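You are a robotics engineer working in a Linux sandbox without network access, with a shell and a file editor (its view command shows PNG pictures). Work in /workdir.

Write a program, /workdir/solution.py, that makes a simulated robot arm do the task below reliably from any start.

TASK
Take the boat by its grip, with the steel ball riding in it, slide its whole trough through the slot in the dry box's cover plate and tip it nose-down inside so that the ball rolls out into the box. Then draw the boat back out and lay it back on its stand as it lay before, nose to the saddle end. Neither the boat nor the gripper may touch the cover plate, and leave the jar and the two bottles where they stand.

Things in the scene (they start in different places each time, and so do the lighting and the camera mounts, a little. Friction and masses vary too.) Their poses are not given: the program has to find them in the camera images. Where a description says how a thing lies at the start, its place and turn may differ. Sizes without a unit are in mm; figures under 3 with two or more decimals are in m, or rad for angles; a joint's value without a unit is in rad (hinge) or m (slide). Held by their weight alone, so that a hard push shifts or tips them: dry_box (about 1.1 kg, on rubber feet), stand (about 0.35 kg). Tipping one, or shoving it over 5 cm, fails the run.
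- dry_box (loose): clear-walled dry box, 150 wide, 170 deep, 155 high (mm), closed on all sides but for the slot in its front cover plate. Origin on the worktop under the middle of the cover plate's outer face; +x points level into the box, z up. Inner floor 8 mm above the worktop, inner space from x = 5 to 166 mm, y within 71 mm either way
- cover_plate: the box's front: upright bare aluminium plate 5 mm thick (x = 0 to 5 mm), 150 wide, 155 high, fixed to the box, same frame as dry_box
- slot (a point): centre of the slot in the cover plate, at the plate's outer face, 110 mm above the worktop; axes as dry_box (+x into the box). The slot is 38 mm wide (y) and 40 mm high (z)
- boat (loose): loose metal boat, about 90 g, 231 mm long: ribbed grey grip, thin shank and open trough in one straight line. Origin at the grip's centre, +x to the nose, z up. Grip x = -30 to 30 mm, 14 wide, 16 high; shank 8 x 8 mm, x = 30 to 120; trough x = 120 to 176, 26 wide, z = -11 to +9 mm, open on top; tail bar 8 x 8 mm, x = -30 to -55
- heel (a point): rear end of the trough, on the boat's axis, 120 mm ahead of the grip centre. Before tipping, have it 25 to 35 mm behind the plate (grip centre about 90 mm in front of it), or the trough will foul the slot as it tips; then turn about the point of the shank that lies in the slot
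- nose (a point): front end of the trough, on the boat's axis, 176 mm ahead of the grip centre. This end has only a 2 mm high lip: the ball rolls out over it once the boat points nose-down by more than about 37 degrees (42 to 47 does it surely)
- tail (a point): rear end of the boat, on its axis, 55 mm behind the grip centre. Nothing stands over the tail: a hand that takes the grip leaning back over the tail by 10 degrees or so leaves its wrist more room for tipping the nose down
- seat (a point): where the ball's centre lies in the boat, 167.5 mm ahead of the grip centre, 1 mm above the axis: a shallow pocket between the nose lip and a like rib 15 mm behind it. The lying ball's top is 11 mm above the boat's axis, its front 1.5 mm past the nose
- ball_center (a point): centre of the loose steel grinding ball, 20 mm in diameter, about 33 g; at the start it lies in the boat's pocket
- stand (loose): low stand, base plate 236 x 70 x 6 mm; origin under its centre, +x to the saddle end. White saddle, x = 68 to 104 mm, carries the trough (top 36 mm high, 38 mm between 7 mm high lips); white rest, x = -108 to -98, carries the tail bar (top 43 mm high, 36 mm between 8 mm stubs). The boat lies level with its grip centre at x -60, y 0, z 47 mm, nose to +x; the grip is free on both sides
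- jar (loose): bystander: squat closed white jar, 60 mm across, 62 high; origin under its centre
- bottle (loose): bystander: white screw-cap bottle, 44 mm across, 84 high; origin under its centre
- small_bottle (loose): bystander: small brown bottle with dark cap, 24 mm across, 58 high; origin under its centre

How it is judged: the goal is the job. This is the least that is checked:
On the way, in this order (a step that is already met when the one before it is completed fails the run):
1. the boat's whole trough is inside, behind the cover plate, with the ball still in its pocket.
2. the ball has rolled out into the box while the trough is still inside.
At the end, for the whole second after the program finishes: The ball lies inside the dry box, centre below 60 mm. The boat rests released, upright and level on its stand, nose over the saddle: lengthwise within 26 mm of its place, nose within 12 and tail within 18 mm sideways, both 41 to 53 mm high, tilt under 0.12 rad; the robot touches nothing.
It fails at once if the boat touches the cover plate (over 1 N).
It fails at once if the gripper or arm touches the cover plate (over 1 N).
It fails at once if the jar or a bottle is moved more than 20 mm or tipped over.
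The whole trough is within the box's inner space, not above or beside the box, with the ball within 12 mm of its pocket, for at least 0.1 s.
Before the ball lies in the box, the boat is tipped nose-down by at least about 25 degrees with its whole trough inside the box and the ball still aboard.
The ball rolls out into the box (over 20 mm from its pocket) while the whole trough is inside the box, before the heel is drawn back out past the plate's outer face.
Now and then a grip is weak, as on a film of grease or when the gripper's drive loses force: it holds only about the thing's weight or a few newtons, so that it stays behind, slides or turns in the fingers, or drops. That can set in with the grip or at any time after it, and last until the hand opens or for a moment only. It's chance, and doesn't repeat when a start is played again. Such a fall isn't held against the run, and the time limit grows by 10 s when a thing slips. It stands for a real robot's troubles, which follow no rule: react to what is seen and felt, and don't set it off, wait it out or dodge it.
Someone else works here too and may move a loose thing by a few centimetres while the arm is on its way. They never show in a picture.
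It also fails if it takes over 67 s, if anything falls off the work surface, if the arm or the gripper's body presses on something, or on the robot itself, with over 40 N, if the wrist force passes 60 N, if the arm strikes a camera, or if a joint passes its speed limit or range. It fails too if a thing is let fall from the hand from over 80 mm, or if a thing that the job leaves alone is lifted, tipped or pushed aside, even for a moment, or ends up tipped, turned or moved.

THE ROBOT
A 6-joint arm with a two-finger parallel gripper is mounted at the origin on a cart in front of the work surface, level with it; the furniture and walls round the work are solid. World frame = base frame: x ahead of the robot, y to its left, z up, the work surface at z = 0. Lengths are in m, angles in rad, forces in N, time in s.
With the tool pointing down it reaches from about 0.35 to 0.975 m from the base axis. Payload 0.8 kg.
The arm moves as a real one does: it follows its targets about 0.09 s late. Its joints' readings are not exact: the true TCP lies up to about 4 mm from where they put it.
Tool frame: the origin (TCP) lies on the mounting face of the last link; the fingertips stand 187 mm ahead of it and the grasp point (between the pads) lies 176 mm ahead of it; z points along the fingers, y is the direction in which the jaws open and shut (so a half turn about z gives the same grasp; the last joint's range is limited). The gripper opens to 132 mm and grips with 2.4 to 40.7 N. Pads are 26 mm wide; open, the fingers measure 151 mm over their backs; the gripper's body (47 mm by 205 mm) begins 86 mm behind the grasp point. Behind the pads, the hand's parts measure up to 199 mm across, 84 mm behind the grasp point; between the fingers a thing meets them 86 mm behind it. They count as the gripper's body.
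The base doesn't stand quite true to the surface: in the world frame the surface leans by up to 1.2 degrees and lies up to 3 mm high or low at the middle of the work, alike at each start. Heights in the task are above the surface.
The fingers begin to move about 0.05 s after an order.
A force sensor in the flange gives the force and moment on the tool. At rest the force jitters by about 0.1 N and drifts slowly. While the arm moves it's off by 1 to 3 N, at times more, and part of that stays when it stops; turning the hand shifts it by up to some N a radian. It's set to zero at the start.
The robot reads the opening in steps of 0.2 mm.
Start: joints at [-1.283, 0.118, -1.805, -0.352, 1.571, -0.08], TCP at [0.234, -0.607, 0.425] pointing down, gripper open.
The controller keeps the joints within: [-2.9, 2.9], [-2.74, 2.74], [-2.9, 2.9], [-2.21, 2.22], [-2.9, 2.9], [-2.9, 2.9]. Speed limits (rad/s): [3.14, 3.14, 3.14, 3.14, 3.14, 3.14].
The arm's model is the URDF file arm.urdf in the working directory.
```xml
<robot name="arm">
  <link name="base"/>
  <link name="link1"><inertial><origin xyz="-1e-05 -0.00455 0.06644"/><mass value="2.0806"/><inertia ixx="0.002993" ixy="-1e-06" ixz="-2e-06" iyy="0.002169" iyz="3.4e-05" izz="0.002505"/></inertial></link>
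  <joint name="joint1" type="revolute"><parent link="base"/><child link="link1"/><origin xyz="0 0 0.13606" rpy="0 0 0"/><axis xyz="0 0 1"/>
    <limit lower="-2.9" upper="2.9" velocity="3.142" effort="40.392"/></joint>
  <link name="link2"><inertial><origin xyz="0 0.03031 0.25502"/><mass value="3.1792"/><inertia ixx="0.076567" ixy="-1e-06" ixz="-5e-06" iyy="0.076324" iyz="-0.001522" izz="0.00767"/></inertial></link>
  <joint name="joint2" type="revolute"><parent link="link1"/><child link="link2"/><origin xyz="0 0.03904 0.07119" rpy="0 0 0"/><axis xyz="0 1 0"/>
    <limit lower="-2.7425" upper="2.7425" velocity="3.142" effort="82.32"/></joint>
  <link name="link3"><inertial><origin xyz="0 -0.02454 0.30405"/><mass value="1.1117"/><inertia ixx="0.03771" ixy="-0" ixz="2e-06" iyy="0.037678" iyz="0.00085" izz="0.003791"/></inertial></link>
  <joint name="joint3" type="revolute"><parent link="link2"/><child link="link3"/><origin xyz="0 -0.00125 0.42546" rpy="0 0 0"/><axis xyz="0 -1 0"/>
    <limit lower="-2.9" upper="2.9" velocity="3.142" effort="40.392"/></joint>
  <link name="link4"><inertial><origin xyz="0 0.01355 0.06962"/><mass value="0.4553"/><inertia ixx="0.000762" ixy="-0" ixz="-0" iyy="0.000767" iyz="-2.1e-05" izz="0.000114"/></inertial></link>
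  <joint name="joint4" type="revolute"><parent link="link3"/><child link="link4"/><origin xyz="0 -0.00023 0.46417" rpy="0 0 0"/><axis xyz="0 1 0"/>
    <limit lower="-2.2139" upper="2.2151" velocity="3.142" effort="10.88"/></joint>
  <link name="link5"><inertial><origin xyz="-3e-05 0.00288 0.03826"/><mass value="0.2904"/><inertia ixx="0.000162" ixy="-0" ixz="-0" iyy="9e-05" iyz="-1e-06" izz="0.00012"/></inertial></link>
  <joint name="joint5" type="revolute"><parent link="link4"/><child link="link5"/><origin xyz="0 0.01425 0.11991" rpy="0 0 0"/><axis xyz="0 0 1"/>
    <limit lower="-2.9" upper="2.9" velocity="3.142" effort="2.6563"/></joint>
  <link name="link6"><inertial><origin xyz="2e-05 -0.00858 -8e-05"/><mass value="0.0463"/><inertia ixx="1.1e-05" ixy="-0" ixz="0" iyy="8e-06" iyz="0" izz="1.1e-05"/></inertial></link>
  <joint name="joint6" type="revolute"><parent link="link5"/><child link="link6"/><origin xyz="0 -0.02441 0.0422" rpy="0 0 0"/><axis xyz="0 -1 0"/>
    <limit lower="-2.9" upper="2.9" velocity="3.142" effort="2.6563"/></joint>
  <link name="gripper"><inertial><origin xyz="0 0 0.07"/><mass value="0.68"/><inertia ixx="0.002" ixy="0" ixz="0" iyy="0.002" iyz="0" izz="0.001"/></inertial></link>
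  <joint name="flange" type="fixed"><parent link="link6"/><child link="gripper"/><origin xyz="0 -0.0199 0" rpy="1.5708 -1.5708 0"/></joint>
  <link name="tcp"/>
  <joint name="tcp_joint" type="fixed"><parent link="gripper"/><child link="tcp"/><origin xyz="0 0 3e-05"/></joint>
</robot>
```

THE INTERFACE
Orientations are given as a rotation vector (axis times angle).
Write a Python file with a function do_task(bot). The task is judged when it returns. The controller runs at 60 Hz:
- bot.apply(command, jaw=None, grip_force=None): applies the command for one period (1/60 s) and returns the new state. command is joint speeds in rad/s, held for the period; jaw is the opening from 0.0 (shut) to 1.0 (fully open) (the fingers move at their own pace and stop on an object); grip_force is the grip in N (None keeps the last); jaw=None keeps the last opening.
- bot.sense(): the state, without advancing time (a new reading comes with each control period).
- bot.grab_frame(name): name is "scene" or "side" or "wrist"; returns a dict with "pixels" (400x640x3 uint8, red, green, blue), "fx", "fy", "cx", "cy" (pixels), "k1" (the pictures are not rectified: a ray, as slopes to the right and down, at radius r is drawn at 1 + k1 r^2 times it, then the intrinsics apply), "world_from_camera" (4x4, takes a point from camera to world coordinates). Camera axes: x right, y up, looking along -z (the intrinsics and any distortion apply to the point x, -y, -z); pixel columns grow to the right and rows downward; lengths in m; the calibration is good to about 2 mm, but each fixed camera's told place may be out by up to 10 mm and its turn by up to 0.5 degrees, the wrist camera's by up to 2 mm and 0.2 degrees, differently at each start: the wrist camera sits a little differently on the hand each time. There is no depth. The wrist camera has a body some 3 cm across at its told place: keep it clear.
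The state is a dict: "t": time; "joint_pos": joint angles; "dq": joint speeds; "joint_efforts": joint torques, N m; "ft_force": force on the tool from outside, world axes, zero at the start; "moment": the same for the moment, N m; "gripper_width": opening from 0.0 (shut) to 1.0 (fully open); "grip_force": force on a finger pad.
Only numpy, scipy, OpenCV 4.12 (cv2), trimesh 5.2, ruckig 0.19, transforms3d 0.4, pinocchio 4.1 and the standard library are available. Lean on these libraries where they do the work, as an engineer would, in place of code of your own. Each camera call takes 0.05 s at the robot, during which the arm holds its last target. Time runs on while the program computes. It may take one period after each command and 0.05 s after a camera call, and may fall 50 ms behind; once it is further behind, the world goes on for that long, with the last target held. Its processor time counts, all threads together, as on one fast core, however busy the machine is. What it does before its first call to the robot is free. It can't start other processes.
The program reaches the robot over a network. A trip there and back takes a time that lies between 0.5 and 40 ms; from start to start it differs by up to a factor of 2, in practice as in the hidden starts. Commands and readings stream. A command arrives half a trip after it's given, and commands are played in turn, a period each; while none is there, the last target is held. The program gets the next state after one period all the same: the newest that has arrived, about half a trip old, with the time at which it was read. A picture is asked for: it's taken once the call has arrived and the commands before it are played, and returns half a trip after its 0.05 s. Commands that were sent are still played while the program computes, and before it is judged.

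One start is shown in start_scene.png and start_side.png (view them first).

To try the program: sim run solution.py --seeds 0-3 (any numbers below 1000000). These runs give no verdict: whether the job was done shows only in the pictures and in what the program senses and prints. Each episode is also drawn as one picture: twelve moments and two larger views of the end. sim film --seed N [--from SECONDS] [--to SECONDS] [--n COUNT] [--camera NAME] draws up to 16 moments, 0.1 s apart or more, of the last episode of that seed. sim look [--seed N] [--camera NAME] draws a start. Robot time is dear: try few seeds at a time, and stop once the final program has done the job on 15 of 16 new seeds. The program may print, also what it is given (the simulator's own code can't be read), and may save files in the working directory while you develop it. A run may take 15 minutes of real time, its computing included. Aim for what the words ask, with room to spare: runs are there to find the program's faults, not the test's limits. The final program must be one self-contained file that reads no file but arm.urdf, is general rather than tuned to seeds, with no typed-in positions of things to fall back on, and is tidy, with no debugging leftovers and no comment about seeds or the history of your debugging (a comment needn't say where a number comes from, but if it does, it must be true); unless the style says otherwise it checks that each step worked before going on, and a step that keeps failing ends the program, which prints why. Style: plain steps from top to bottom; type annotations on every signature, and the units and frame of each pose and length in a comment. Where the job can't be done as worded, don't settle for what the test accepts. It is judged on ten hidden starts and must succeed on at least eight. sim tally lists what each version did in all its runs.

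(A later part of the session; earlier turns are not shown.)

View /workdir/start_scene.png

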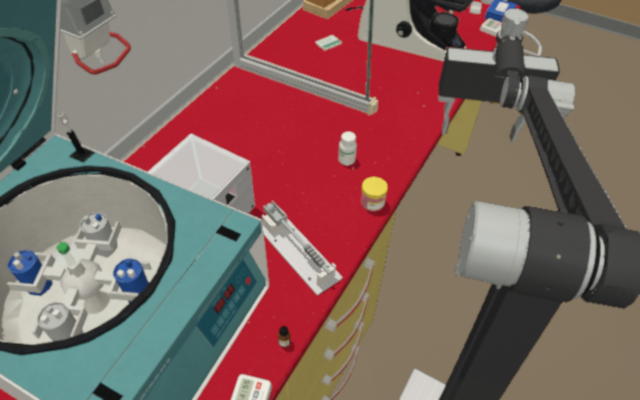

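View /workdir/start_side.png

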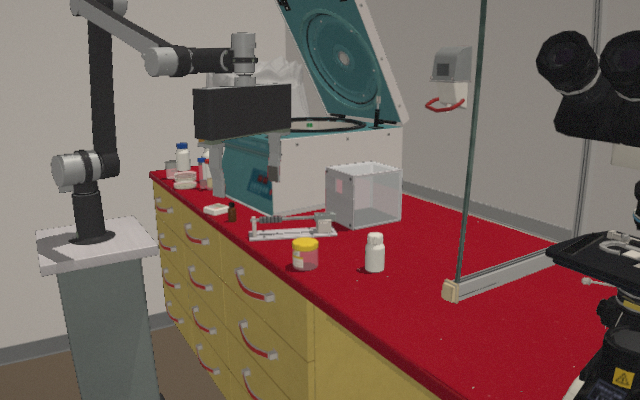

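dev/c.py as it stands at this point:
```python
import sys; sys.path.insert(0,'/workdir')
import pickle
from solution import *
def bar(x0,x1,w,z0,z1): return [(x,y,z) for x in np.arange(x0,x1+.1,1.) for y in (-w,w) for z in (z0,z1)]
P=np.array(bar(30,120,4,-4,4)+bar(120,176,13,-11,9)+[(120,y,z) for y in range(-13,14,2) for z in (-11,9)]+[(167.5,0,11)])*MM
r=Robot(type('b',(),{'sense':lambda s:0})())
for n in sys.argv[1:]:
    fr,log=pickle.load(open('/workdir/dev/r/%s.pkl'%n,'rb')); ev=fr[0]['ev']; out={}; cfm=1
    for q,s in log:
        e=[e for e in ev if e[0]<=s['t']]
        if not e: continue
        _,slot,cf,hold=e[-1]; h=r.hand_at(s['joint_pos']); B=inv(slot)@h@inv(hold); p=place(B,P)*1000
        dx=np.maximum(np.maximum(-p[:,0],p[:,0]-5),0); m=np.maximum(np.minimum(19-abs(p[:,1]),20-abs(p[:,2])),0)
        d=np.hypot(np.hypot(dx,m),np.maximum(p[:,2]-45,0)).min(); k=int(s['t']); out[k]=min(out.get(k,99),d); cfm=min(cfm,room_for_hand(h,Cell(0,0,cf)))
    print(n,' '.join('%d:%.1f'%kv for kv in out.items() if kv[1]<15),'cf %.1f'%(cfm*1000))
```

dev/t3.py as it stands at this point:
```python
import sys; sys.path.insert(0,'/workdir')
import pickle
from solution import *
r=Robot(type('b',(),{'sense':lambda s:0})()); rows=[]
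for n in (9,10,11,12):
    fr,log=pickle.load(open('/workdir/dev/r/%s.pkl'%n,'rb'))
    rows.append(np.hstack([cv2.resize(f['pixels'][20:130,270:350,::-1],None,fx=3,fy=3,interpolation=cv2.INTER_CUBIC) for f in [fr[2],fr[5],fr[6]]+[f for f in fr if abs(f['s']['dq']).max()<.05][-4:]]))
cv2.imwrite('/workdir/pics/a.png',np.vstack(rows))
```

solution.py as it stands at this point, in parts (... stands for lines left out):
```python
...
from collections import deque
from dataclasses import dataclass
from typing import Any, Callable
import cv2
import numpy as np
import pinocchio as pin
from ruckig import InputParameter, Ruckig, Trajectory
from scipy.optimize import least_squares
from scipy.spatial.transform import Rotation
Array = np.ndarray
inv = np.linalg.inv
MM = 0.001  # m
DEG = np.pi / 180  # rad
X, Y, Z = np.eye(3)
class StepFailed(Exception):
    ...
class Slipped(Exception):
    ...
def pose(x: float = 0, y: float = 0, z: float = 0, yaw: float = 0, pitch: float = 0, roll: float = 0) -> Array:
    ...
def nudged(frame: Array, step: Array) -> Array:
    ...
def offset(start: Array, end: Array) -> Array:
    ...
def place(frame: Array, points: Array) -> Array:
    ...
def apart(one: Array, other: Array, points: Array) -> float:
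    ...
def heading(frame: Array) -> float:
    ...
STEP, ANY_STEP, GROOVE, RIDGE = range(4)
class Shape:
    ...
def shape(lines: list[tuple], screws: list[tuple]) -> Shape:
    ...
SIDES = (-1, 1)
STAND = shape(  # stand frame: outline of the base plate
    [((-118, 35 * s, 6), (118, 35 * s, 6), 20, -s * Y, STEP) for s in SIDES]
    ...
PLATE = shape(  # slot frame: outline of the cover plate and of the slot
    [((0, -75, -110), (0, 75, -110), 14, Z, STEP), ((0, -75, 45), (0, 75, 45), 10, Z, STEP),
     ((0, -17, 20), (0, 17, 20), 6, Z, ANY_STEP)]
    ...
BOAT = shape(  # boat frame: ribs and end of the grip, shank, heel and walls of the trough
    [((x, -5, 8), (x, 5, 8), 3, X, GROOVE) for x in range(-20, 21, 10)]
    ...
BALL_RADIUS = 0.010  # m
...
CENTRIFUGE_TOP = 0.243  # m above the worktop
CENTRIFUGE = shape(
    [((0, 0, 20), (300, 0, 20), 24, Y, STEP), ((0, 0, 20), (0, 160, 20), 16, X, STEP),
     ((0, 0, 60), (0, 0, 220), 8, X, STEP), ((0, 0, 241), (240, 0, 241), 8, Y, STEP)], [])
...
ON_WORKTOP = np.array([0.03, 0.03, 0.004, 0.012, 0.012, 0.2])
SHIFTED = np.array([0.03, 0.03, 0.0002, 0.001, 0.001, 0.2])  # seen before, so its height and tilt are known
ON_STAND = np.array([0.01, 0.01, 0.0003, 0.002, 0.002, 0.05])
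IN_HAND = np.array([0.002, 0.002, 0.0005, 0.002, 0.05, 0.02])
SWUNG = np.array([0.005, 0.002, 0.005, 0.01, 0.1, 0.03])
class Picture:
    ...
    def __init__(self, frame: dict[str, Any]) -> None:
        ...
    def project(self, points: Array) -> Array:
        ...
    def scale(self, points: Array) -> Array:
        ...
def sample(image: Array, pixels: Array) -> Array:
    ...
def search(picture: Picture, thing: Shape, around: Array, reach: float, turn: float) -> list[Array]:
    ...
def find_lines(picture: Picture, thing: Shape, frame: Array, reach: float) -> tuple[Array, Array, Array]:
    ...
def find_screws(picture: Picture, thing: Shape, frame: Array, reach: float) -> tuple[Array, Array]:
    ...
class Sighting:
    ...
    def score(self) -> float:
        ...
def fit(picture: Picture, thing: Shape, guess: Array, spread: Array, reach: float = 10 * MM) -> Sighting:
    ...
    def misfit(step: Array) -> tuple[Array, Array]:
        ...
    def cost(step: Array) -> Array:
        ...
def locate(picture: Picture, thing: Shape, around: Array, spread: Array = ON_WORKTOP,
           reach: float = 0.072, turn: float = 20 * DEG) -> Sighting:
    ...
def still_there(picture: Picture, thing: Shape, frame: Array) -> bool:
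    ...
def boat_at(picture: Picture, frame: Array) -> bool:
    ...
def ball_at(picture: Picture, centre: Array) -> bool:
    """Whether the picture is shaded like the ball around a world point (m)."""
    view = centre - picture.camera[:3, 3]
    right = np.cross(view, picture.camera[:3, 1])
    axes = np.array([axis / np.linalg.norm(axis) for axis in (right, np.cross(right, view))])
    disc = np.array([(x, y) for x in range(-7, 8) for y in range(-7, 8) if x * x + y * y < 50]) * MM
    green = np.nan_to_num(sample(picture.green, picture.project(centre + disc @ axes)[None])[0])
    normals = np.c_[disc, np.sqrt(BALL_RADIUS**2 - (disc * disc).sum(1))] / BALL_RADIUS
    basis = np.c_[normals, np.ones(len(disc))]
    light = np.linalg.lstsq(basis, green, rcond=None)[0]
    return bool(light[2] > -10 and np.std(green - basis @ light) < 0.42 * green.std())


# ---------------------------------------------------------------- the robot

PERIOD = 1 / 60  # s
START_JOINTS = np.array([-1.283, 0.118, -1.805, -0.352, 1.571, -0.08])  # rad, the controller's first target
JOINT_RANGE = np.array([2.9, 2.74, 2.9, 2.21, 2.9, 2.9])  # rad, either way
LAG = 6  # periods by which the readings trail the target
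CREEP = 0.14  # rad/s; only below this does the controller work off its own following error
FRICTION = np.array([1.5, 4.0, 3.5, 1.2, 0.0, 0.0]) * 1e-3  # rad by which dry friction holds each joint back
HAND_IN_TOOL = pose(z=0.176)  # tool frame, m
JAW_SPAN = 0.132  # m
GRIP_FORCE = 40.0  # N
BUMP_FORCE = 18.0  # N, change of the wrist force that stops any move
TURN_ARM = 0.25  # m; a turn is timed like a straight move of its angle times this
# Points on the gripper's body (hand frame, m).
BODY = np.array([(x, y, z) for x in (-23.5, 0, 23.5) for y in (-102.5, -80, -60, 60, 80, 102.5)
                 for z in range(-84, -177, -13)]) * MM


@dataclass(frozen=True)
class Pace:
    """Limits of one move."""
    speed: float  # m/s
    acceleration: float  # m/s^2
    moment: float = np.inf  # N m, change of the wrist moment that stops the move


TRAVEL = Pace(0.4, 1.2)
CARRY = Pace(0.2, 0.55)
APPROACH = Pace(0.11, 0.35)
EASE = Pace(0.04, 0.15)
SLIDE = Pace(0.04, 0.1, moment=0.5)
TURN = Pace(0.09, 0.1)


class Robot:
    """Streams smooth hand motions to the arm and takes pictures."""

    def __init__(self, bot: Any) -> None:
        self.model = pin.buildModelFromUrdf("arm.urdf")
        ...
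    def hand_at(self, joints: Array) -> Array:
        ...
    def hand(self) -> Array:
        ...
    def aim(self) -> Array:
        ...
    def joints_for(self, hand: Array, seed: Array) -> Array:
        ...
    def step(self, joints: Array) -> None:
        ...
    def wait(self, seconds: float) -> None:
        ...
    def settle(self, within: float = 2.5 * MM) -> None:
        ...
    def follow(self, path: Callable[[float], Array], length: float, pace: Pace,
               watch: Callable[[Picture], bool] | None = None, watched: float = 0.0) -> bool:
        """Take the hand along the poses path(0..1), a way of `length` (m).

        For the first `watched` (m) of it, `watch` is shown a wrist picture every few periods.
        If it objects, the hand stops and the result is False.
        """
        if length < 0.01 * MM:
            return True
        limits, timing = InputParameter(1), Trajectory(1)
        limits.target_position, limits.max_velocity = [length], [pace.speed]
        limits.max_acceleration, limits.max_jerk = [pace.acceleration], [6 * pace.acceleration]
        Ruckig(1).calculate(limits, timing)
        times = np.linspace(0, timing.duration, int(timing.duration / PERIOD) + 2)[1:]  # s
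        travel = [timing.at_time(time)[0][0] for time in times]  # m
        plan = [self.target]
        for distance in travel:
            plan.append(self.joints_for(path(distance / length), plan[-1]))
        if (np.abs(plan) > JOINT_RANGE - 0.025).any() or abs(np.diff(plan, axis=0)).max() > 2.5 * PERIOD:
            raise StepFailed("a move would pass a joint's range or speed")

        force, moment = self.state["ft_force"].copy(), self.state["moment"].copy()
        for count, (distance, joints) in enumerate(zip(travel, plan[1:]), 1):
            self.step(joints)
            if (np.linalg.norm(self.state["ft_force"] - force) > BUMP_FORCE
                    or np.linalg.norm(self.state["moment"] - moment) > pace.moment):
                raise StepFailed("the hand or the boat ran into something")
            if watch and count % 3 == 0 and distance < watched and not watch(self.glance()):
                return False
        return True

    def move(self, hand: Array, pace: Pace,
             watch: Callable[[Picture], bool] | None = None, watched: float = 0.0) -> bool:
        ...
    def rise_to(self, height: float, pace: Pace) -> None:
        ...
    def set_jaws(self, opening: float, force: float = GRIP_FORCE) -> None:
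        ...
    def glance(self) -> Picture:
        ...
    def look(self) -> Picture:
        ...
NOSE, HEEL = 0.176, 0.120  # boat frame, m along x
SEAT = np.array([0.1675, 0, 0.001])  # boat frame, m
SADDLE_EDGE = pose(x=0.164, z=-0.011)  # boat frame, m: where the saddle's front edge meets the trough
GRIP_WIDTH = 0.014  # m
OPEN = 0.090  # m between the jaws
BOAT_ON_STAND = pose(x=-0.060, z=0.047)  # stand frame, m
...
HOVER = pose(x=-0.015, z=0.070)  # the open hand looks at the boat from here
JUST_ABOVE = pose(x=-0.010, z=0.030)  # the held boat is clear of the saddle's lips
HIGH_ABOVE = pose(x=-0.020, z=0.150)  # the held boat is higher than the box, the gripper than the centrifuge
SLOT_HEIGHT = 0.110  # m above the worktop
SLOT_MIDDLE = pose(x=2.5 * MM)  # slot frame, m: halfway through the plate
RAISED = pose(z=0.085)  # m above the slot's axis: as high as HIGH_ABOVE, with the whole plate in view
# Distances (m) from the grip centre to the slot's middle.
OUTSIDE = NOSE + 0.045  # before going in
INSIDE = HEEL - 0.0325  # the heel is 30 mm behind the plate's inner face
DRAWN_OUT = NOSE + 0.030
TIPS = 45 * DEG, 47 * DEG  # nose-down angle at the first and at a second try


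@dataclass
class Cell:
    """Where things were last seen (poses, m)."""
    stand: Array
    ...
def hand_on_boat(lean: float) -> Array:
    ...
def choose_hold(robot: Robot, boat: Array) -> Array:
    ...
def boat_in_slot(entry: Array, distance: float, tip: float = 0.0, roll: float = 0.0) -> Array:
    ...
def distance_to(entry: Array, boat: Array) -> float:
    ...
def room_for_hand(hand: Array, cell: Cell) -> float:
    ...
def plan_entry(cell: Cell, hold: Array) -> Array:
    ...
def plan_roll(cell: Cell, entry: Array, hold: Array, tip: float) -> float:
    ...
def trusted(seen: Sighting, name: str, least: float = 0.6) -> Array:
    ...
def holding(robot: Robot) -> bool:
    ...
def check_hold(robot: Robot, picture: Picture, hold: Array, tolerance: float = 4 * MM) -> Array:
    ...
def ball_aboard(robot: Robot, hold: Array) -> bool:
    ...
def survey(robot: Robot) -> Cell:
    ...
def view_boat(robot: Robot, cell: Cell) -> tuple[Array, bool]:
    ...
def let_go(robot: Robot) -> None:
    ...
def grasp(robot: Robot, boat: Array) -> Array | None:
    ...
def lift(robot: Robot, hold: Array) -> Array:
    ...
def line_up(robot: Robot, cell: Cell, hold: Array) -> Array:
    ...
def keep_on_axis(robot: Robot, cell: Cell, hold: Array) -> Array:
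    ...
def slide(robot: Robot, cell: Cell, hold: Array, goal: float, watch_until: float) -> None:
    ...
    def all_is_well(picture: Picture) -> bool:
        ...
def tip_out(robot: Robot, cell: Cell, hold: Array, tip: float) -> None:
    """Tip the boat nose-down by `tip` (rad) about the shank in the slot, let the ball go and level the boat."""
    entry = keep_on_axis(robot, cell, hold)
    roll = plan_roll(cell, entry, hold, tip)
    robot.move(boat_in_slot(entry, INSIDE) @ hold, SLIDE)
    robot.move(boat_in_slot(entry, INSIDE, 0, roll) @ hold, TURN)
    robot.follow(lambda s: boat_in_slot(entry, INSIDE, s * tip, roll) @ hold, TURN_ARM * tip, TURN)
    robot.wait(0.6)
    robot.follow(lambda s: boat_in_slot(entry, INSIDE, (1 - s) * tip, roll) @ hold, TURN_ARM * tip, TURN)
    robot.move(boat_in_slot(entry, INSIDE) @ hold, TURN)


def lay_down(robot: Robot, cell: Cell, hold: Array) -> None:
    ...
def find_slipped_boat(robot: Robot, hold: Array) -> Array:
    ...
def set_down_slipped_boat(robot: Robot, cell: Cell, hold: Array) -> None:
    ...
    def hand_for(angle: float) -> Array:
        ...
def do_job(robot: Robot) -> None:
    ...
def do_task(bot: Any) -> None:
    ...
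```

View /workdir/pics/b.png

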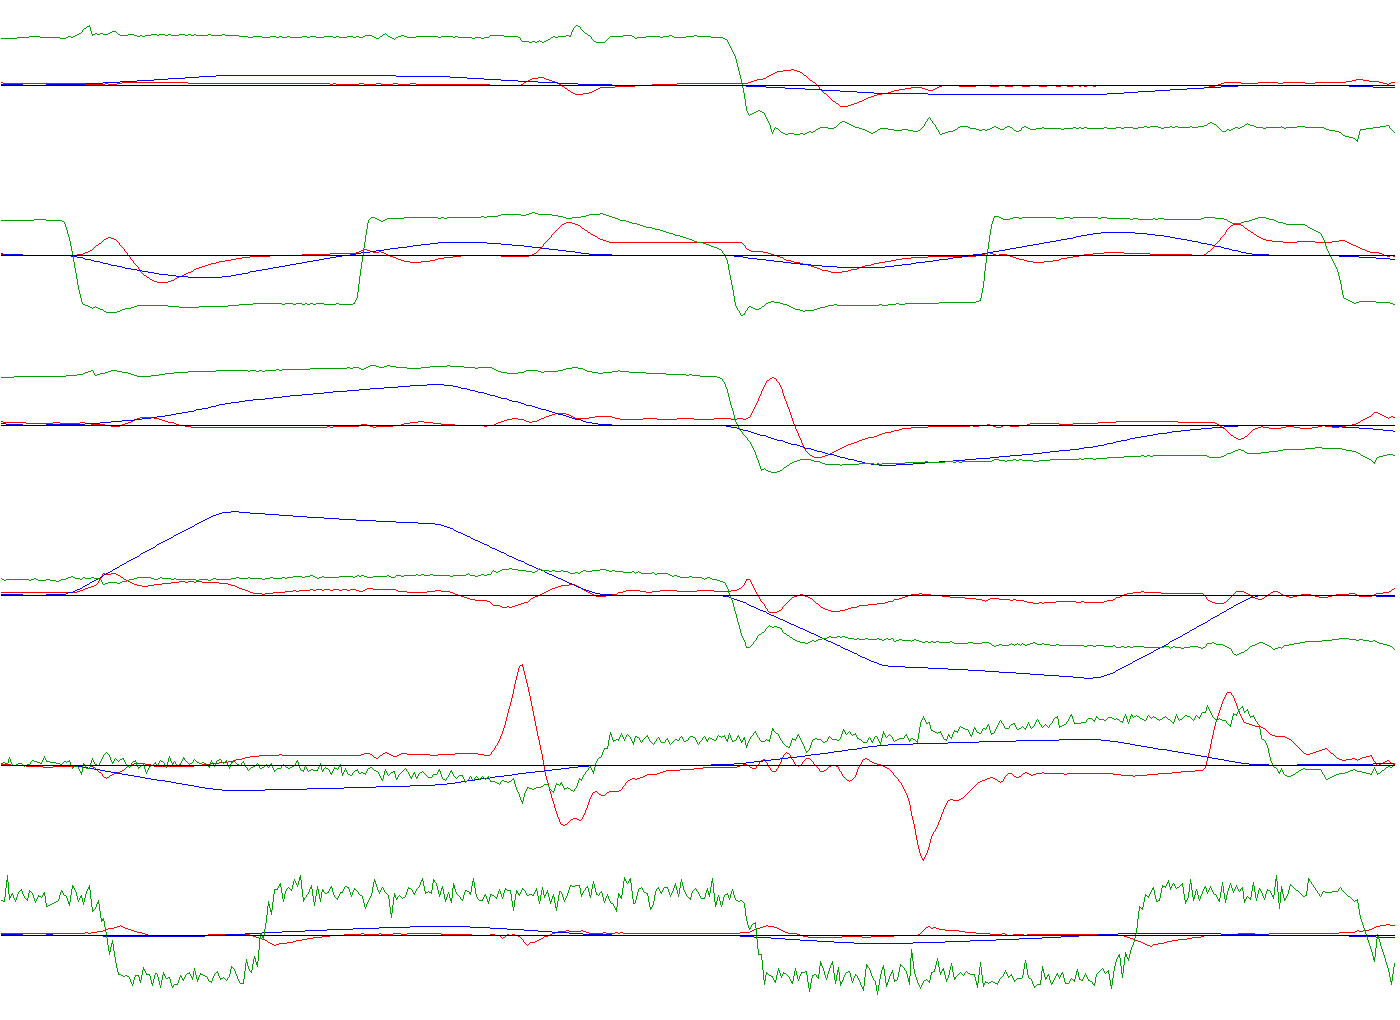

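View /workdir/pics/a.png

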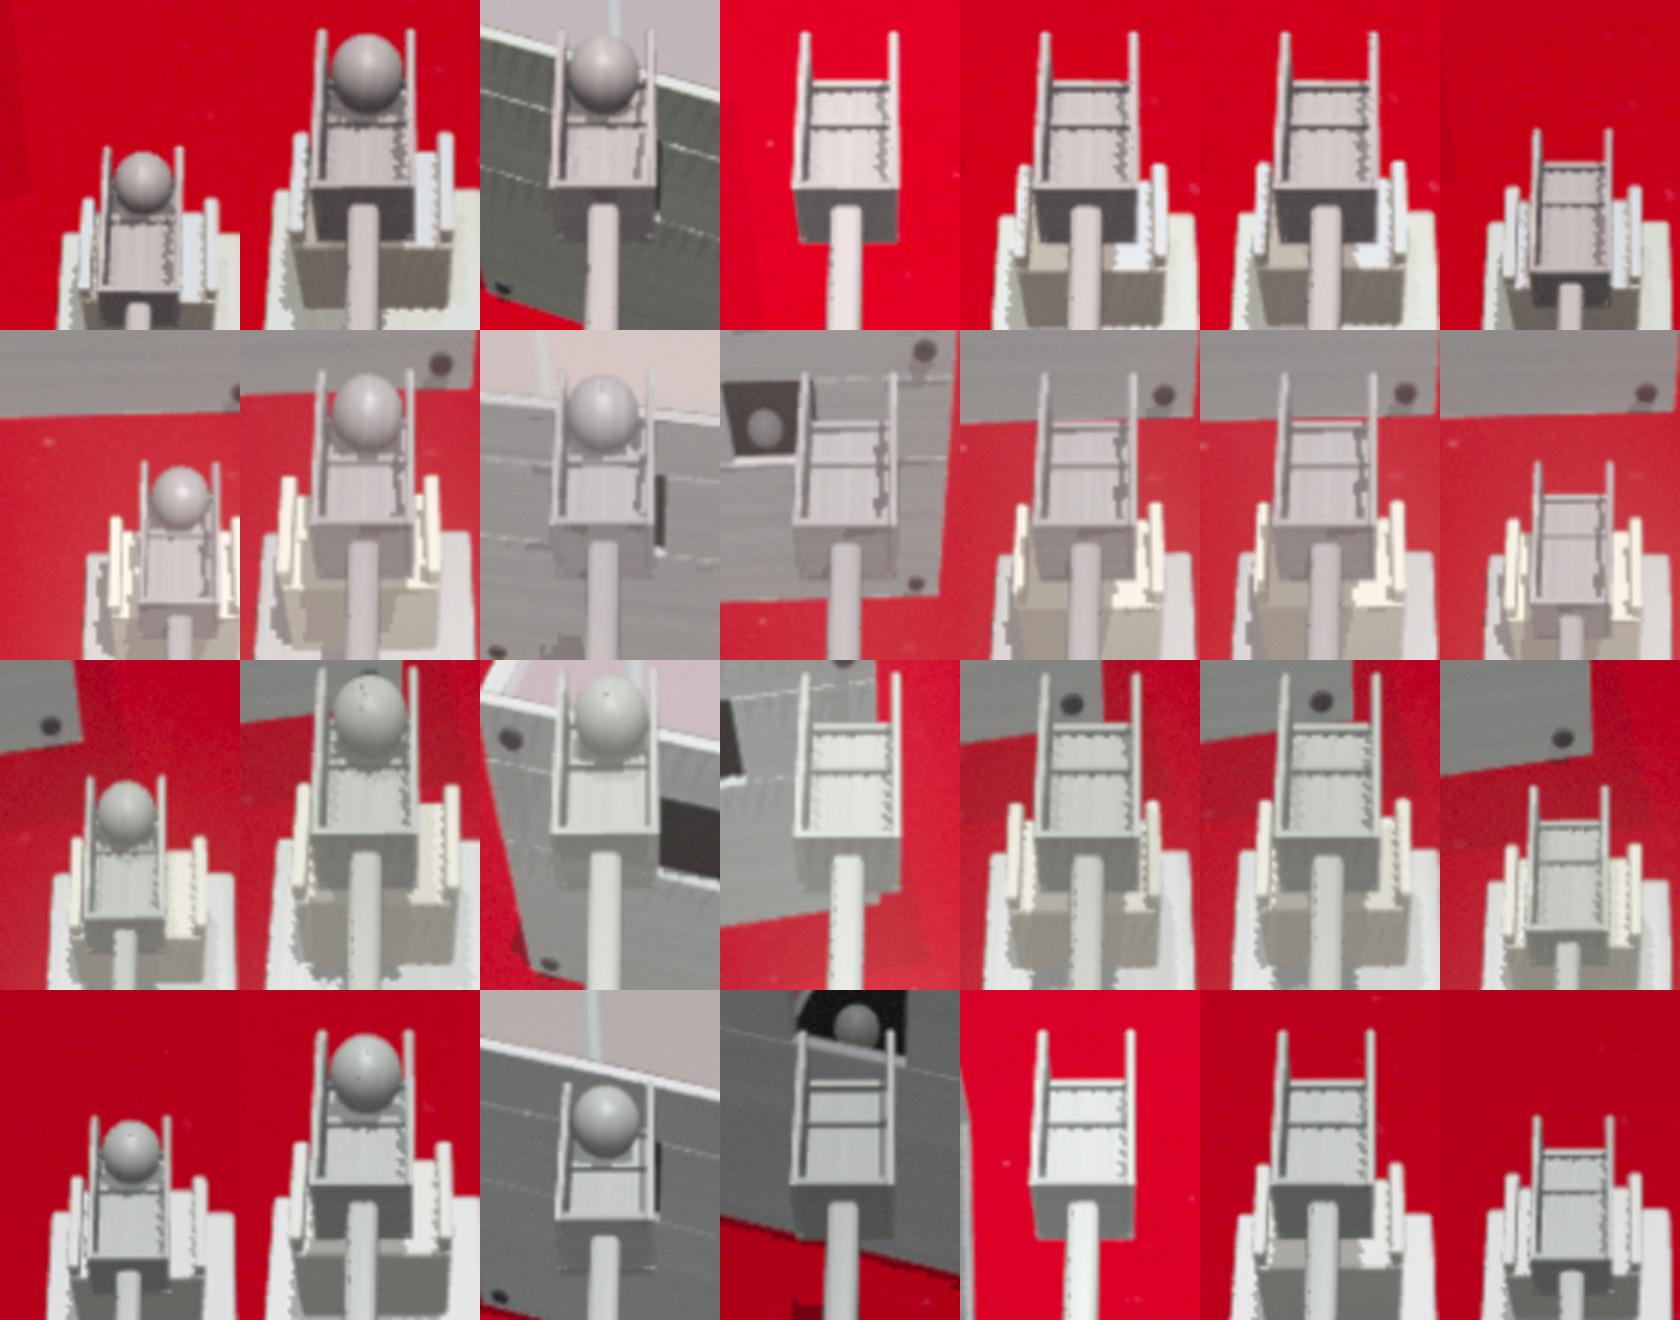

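```bash
cd /workdir; python3 - <<'E'
s=open('solution.py').read()
def rep(a,b):
    global s
    assert a in s,a
    s=s.replace(a,b)
rep('''    acceleration: float  # m/s^2
''','''    acceleration: float  # m/s^2
    jerk: float  # m/s^3
''')
rep('''TRAVEL = Pace(0.4, 1.2)
CARRY = Pace(0.2, 0.55)
APPROACH = Pace(0.11, 0.35)
EASE = Pace(0.04, 0.15)
SLIDE = Pace(0.04, 0.1, moment=0.5)
TURN = Pace(0.09, 0.1)
''','''TRAVEL = Pace(0.4, 1.2, 7.0)
CARRY = Pace(0.2, 0.55, 3.3)
APPROACH = Pace(0.11, 0.35, 2.0)
EASE = Pace(0.04, 0.15, 0.9)
SLIDE = Pace(0.04, 0.1, 0.6, moment=0.5)
ROLL = Pace(0.09, 0.1, 0.6)
TURN = Pace(0.1, 0.1, 0.1)  # starts so softly that the joints break away while they still creep
''')
rep('[6 * pace.acceleration]','[pace.jerk]')
rep('INSIDE, 0, roll) @ hold, TURN)','INSIDE, 0, roll) @ hold, ROLL)')
rep('robot.move(boat_in_slot(entry, INSIDE) @ hold, TURN)','robot.move(boat_in_slot(entry, INSIDE) @ hold, ROLL)')
rep('[1.5, 4.0, 3.5, 1.2, 0.0, 0.0]','[1.8, 4.2, 4.5, 1.4, 0.0, 0.0]')
rep('TIPS = 45 * DEG','TIPS = 44 * DEG')
rep('robot.wait(0.6)\n    robot.follow','robot.wait(0.3)\n    robot.follow')
open('solution.py','w').write(s)
E
cd dev; cat > t4.py <<'E'
import sys; sys.path.insert(0,'/workdir')
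import pickle, solution
src=open('/workdir/solution.py').read().replace("    return bool(light[2] > -10","    return light[1:3].round(), np.std(green - basis @ light).round(1), (np.std(green - basis @ light)/green.std()).round(2)\n    return bool(light[2] > -10")
exec(src)
r=Robot(type('b',(),{'sense':lambda s:0})())
for n in (0,1,2,3,4,6,7,8,9,10,11,12):
    fr,log=pickle.load(open('/workdir/dev/r/%s.pkl'%n,'rb')); fr=[f for f in fr if f['name']=='wrist']; out=[]
    for f in (fr[1],fr[-1]):
        p=Picture(f); st=locate(p,STAND,pose(.48,-.3,0,-.2),reach=.12,turn=.4).frame; b=fit(p,BOAT,st@BOAT_ON_STAND,ON_STAND,5*MM).frame; out.append(ball_at(p,place(b,SEAT)))
    print(n,*[x for o in out for x in o])
E
python3 t4.py
```

```text
0 [ 68. 114.] 2.6 0.1 [-197.   80.] 26.8 0.37
1 [ 73. 100.] 2.1 0.08 [-196.   78.] 27.9 0.38
2 [ 71. 106.] 2.2 0.08 [-100.   -7.] 15.2 0.4
3 [ 78. 133.] 3.3 0.11 [-204.  107.] 30.3 0.39
4 [ 66. 138.] 3.5 0.14 [-93.  10.] 12.8 0.37
6 [47. 98.] 3.8 0.2 [-190.   57.] 33.3 0.45
7 [68. 50.] 4.5 0.16 [-186.  127.] 34.6 0.47
8 [ 65. 142.] 3.6 0.14 [-93.  -4.] 12.9 0.37
9 [ 77. 135.] 3.3 0.12 [-202.   71.] 31.2 0.41
10 [ 43. 118.] 5.1 0.27 [-158.   79.] 23.9 0.4
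11 [60. 87.] 2.7 0.12 [-189.   84.] 25.6 0.36
12 [ 77. 118.] 3.7 0.13 [-213.   79.] 35.0 0.43
```

```bash
cd /workdir; python3 - <<'E'
s=open('solution.py').read()
s=s.replace("bool(light[2] > -10 and np.std(green - basis @ light) < 0.42 * green.std())","bool(light[1] > 10 and np.std(green - basis @ light) < 0.4 * green.std())  # lit from above, and smooth")
open('solution.py','w').write(s)
E
echo '{"in":"line_up","after":0.3,"for":0.13}' > dev/inj.json; sim run dev/rec.py --seeds 15
echo '{"in":"lay_down","after":0.2,"for":99}' > dev/inj.json; sim run dev/rec.py --seeds 16
echo '{"in":"line_up","after":0.3,"for":99}' > dev/inj.json; sim run dev/rec.py --seeds 17;echo '{}' > dev/inj.json; cd dev; python3 c.py 13 14
```

```text
seed 15: ran (18.35 s, 2.68 s of it while the program computed)
  peaks (forces smoothed over 0.04 s; joint_speed as a share of its limit): {'wrist_N': 2.47, 'joint_speed': 0.29}
  printed:
    0.4 stand [496.1, -259.3, -0.9] [-16.3, 0.4, -0.2] 0.71 4
    2.4 cover plate [662.1, -323.6, 111.8] [-20.6, -0.1, -0.4] 1.0 4
    2.4 centrifuge [484.9, -161.3, 0.6] [3.6, 0.2, -0.3] 0.93 0
    4.1 stand [504.1, -263.4, 2.4] [-16.1, 0.1, -0.2] 1.0 4
    4.3 boat on its stand [447.1, -244.8, 49.4] [-15.4, 0.1, -0.2] 0.93 0
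    ball True h0.6 inject at 8.8917
    The boat slipped at 9.5 s; setting it down to take it anew.
    10.5 boat in the hand [446.9, -280.4, 188.6] [-11.9, 22.1, -0.5] 0.88 0
    12.3 boat in the hand [461.8, -250.7, 188.5] [-16.2, 22.3, -0.4] 0.92 0
    16.8 stand [504.2, -263.5, 2.3] [-16.0, 0.2, -0.1] 1.0 4
    17.1 boat on its stand [444.4, -248.0, 49.5] [-15.7, 0.2, -0.1] 0.93 0
    ball False Stopped: the ball was spilt when the boat slipped.
    rec 13
seed 15 drawn, picture: /workdir/pics/film_30_15.png
1 run
seed 16: ran (48.2 s, 3.05 s of it while the program computed)
  peaks (forces smoothed over 0.04 s; joint_speed as a share of its limit): {'wrist_N': 4.98, 'joint_speed': 0.35}; upsets: ['dry_box was moved 20 mm at 5.0 s']
  printed:
    0.4 stand [518.1, -260.4, 0.1] [-1.7, 0.2, -0.1] 0.73 1
    2.4 cover plate [705.2, -251.7, 110.9] [-14.4, -0.2, -0.4] 0.86 4
    2.4 centrifuge [484.6, -163.9, 0.7] [3.6, 0.1, -0.3] 0.96 0
    4.2 stand [518.4, -278.4, 1.1] [-1.6, -0.0, -0.1] 1.0 4
    4.5 boat on its stand [456.8, -275.5, 48.0] [-1.0, -0.0, -0.1] 0.92 0
    ball True h0.5 h0.3 9.8 cover plate [724.8, -255.6, 110.4] [-14.4, -0.2, -0.5] 0.79 4
    h0.6 10.7 cover plate [724.7, -255.4, 110.6] [-14.5, -0.2, -0.5] 0.75 4
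    h1.0 18.3 roll 2 skew 20
    h1.2 ball False inject at 33.075
    The boat slipped at 35.0 s; setting it down to take it anew.
    36.0 boat in the hand [433.6, -276.8, 178.4] [1.4, 75.9, 2.9] 0.62 0
    39.9 boat in the hand [596.5, -277.5, 255.1] [-1.7, 75.3, -0.1] 0.74 0
    46.6 stand [517.7, -278.5, 1.1] [-1.5, -0.1, -0.3] 1.0 4
    46.8 boat on its stand [461.6, -281.0, 47.9] [-1.6, -0.1, -0.3] 0.96 0
    ball False Done: the ball has left the boat inside the box, and the boat lies on its stand.
    rec 14
seed 16 drawn, picture: /workdir/pics/film_31_16.png
1 run
seed 17: ran (23.04 s, 3.44 s of it while the program computed)
  peaks (forces smoothed over 0.04 s; joint_speed as a share of its limit): {'wrist_N': 5.59, 'joint_speed': 0.31}
  printed:
    0.4 stand [472.2, -334.2, 1.6] [-8.0, 0.0, -0.3] 0.85 2
    2.2 cover plate [620.1, -359.6, 112.5] [-14.0, 0.0, -0.4] 1.0 4
    2.2 centrifuge [485.9, -165.4, 2.4] [3.6, 0.2, -0.6] 0.98 0
    3.8 stand [463.7, -345.2, 3.7] [-8.6, 0.1, -0.1] 1.0 4
    4.0 boat on its stand [405.1, -338.7, 50.8] [-8.6, 0.1, -0.1] 0.88 0
    ball True h0.7 inject at 8.5667
    The boat slipped at 9.2 s; setting it down to take it anew.
    10.3 boat in the hand [403.6, -306.4, 178.6] [-10.9, 80.0, 3.2] 0.6 0
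    14.1 boat in the hand [549.8, -357.8, 243.1] [-7.1, 74.6, 1.4] 0.5 0
    15.7 boat in the hand [538.3, -357.2, 252.0] [-5.9, 73.3, 2.6] 0.61 0
    21.5 stand [472.7, -346.8, 3.6] [-8.8, 0.1, -0.3] 1.0 4
    21.7 boat on its stand [405.2, -347.1, 50.9] [-7.8, 0.1, -0.3] 0.39 0
    Stopped: cannot find the boat on its stand.
    rec 15
seed 17 drawn, picture: /workdir/pics/film_32_17.png
1 run
13  cf 27.4
14 13:12.4 14:3.9 15:3.8 16:3.5 17:3.9 18:11.5 19:11.3 20:12.1 21:8.8 22:3.9 23:5.0 24:6.8 25:11.1 26:10.3 27:11.4 28:12.1 29:4.4 30:3.7 31:3.8 32:4.2 41:11.0 42:12.8 cf 7.5
```

```bash
cd /workdir; sim film --seed 15 --from 8.8 --to 11.0 --n 12 --camera side;  sim film --seed 17 --from 8.4 --to 21.0 --n 16 --camera side; sim film --seed 16 --from 35 --to 45 --n 16 --camera side
```

View /workdir/pics/film_30_15.png

View /workdir/pics/film_32_17.png

View /workdir/pics/part_4_16.png

```text
picture: /workdir/pics/part_2_15.png
picture: /workdir/pics/part_3_17.png
picture: /workdir/pics/part_4_16.png
```

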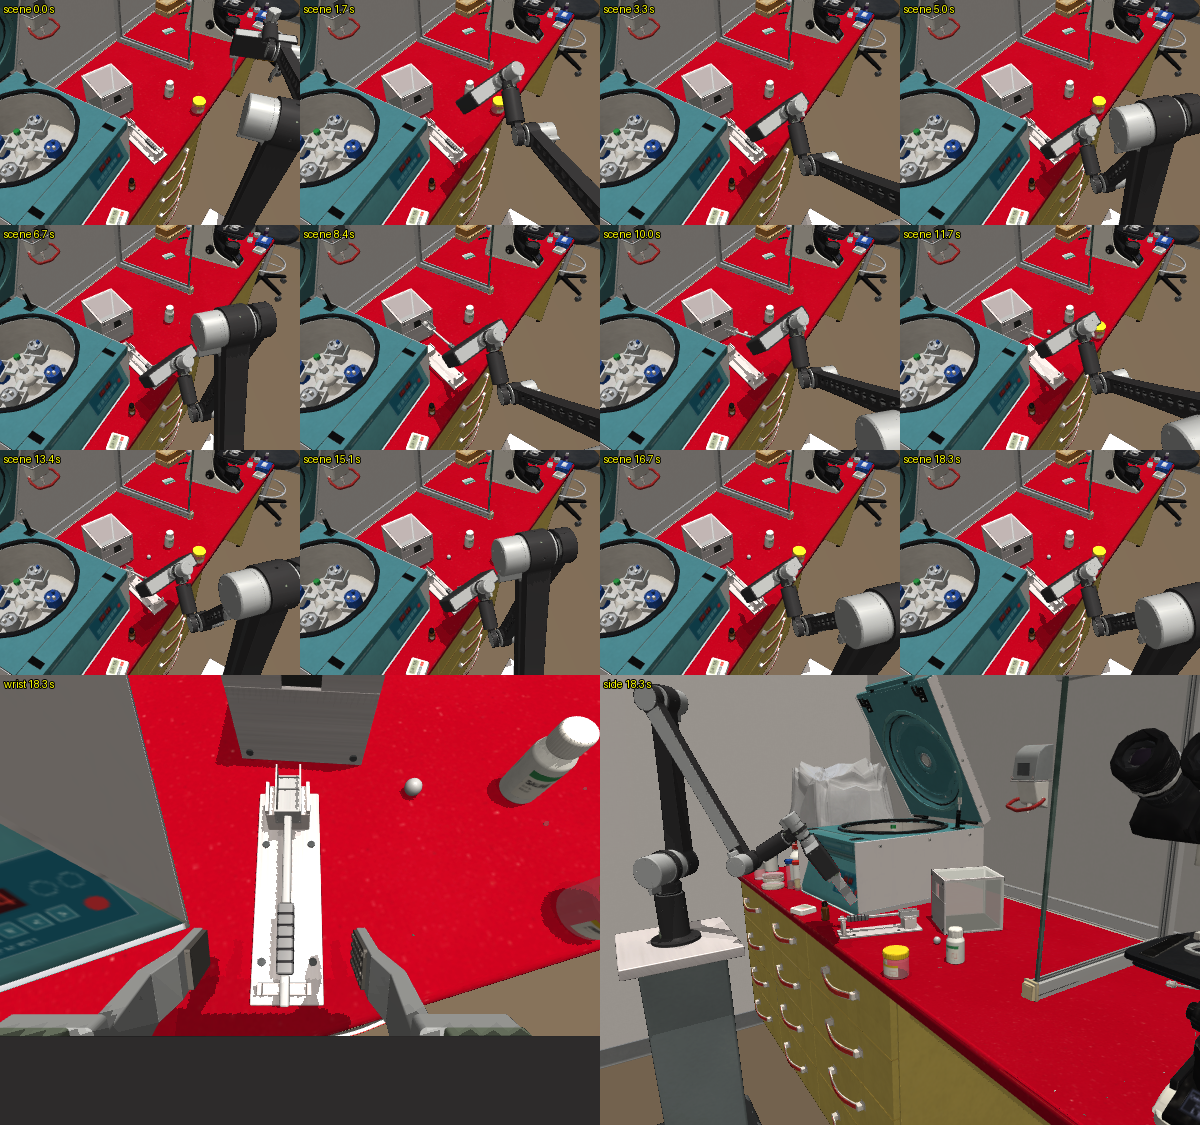

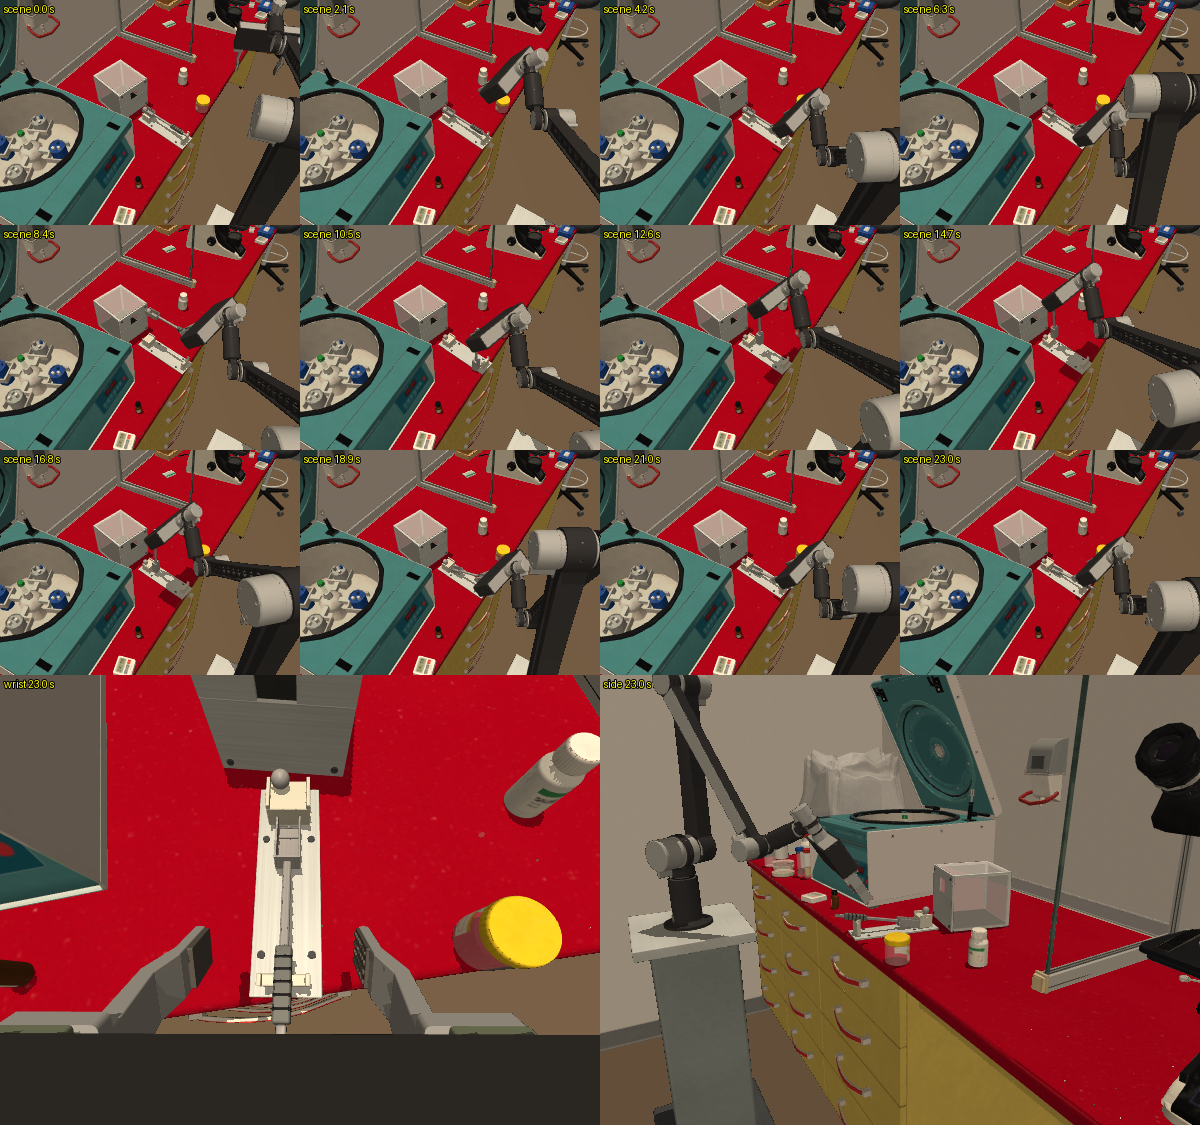

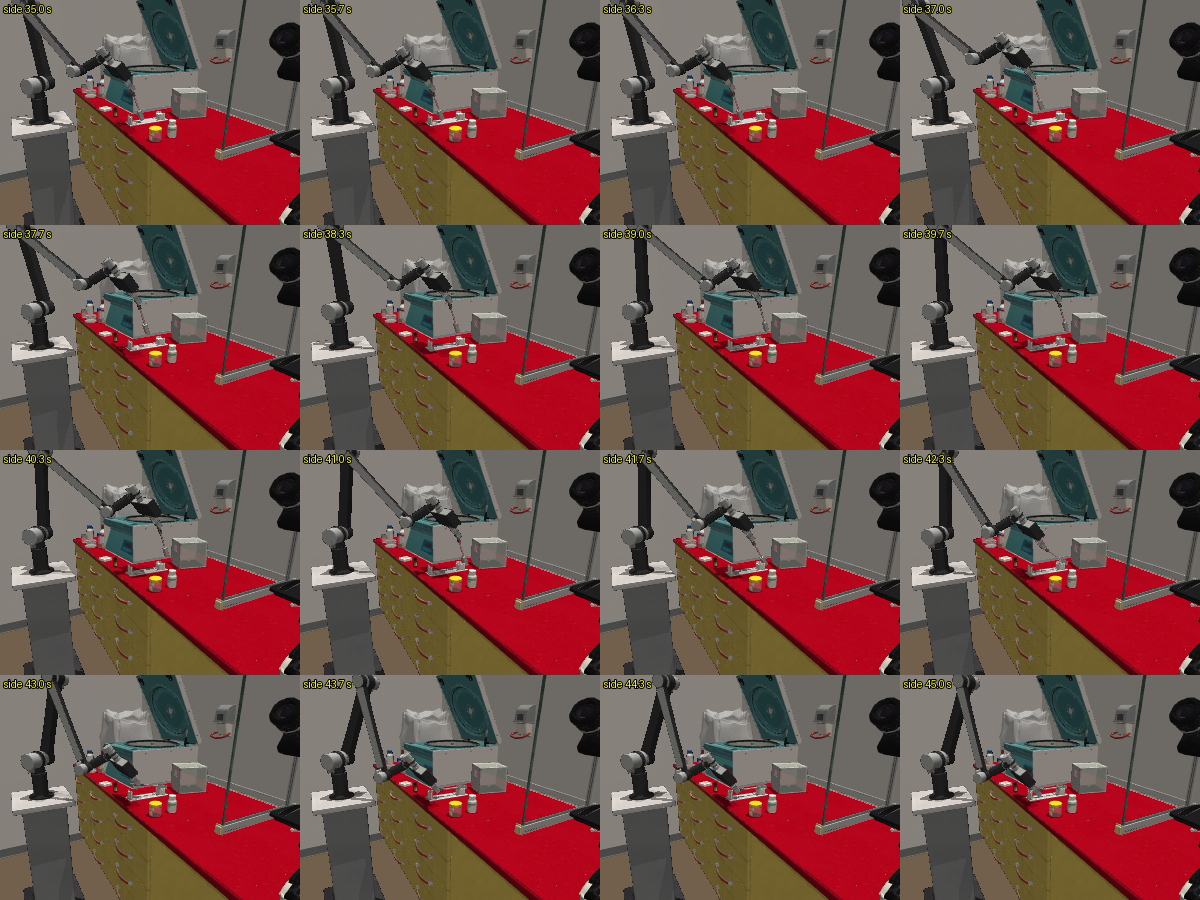

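```bash
cd /workdir/dev; cat > t5.py <<'E'
import sys; sys.path.insert(0,'/workdir')
import pickle
from solution import *
r=Robot(type('b',(),{'sense':lambda s:0})()); ims=[]; cases=[]
for n in (6,7,8,9,10,11,12,14):
    fr,log=pickle.load(open('/workdir/dev/r/%s.pkl'%n,'rb')); ev=fr[0]['ev']; got=[]
    for f in fr[3:]:
        e=[e for e in ev if e[0]<=f['s']['t']]
        if not e or f['name']!='wrist': continue
        _,slot,cf,hold=e[-1]; boat=r.hand_at(f['s']['joint_pos'])@inv(hold)
        if np.linalg.norm(boat[:3,3]-slot[:3,3])<.089 and (not got or f['s']['t']>got[-1]+4):
            got.append(f['s']['t']); cases.append((n,f,boat)); ims.append(cv2.resize(f['pixels'][10:200,260:360,::-1],None,fx=2.4,fy=2.4,interpolation=cv2.INTER_CUBIC))
pickle.dump(cases,open('cases.pkl','wb')); print(len(ims))
cv2.imwrite('/workdir/pics/a.png',np.vstack([np.hstack(ims[:8]),np.hstack(ims[-8:])]))
for n,f,boat in cases:
    p=Picture(f); out=[]
    for d in (0,2,4,7):
        g=boat@pose(x=-.006,pitch=-d*DEG)@pose(x=.006)
        s=max((fit(p,BOAT,g@pose(x=-.006,pitch=a*DEG)@pose(x=.006),IN_HAND,3*MM) for a in (0,3,6,9)),key=lambda s:s.lines)
        out.append('%5.1f(%.2f)'%(offset(boat,s.frame)[4]/DEG,s.lines))
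    print(n,*out)
E
python3 t5.py
```

View /workdir/pics/a.png

```text
16
6  -0.2(0.88)  -0.1(0.88)  -0.1(0.88)  -0.0(0.86)
6   1.5(0.76)   1.5(0.75)   1.3(0.75)   1.2(0.74)
7   1.2(0.81)   1.0(0.82)   1.0(0.81)   0.7(0.79)
7   0.4(0.82)   0.3(0.82)   0.4(0.82)   0.4(0.82)
8   0.4(0.75)   0.4(0.75)  -0.1(0.75)  -0.1(0.75)
8   0.9(0.81)  -1.6(0.82)  -1.6(0.82)  -1.6(0.82)
9   0.5(0.78)   1.5(0.78)   0.4(0.78)   0.4(0.78)
9   0.8(0.79)   1.8(0.81)   0.7(0.79)   0.7(0.79)
10   0.2(0.78)   0.1(0.75)   0.1(0.76)   0.1(0.76)
10  -0.5(0.75)  -0.6(0.72)  -0.6(0.74)  -0.6(0.74)
11   1.0(0.85)   1.4(0.86)   1.0(0.85)   1.0(0.85)
11   1.0(0.88)   1.0(0.89)   1.1(0.88)   1.1(0.88)
12   0.4(0.79)   0.2(0.81)   0.3(0.79)   0.3(0.79)
12   0.4(0.82)   0.5(0.83)   0.4(0.82)   0.4(0.82)
14   0.2(0.82)   0.2(0.82)  -0.5(0.81)  -0.5(0.81)
14   0.3(0.82)   0.8(0.82)   0.8(0.82)   0.8(0.82)
```

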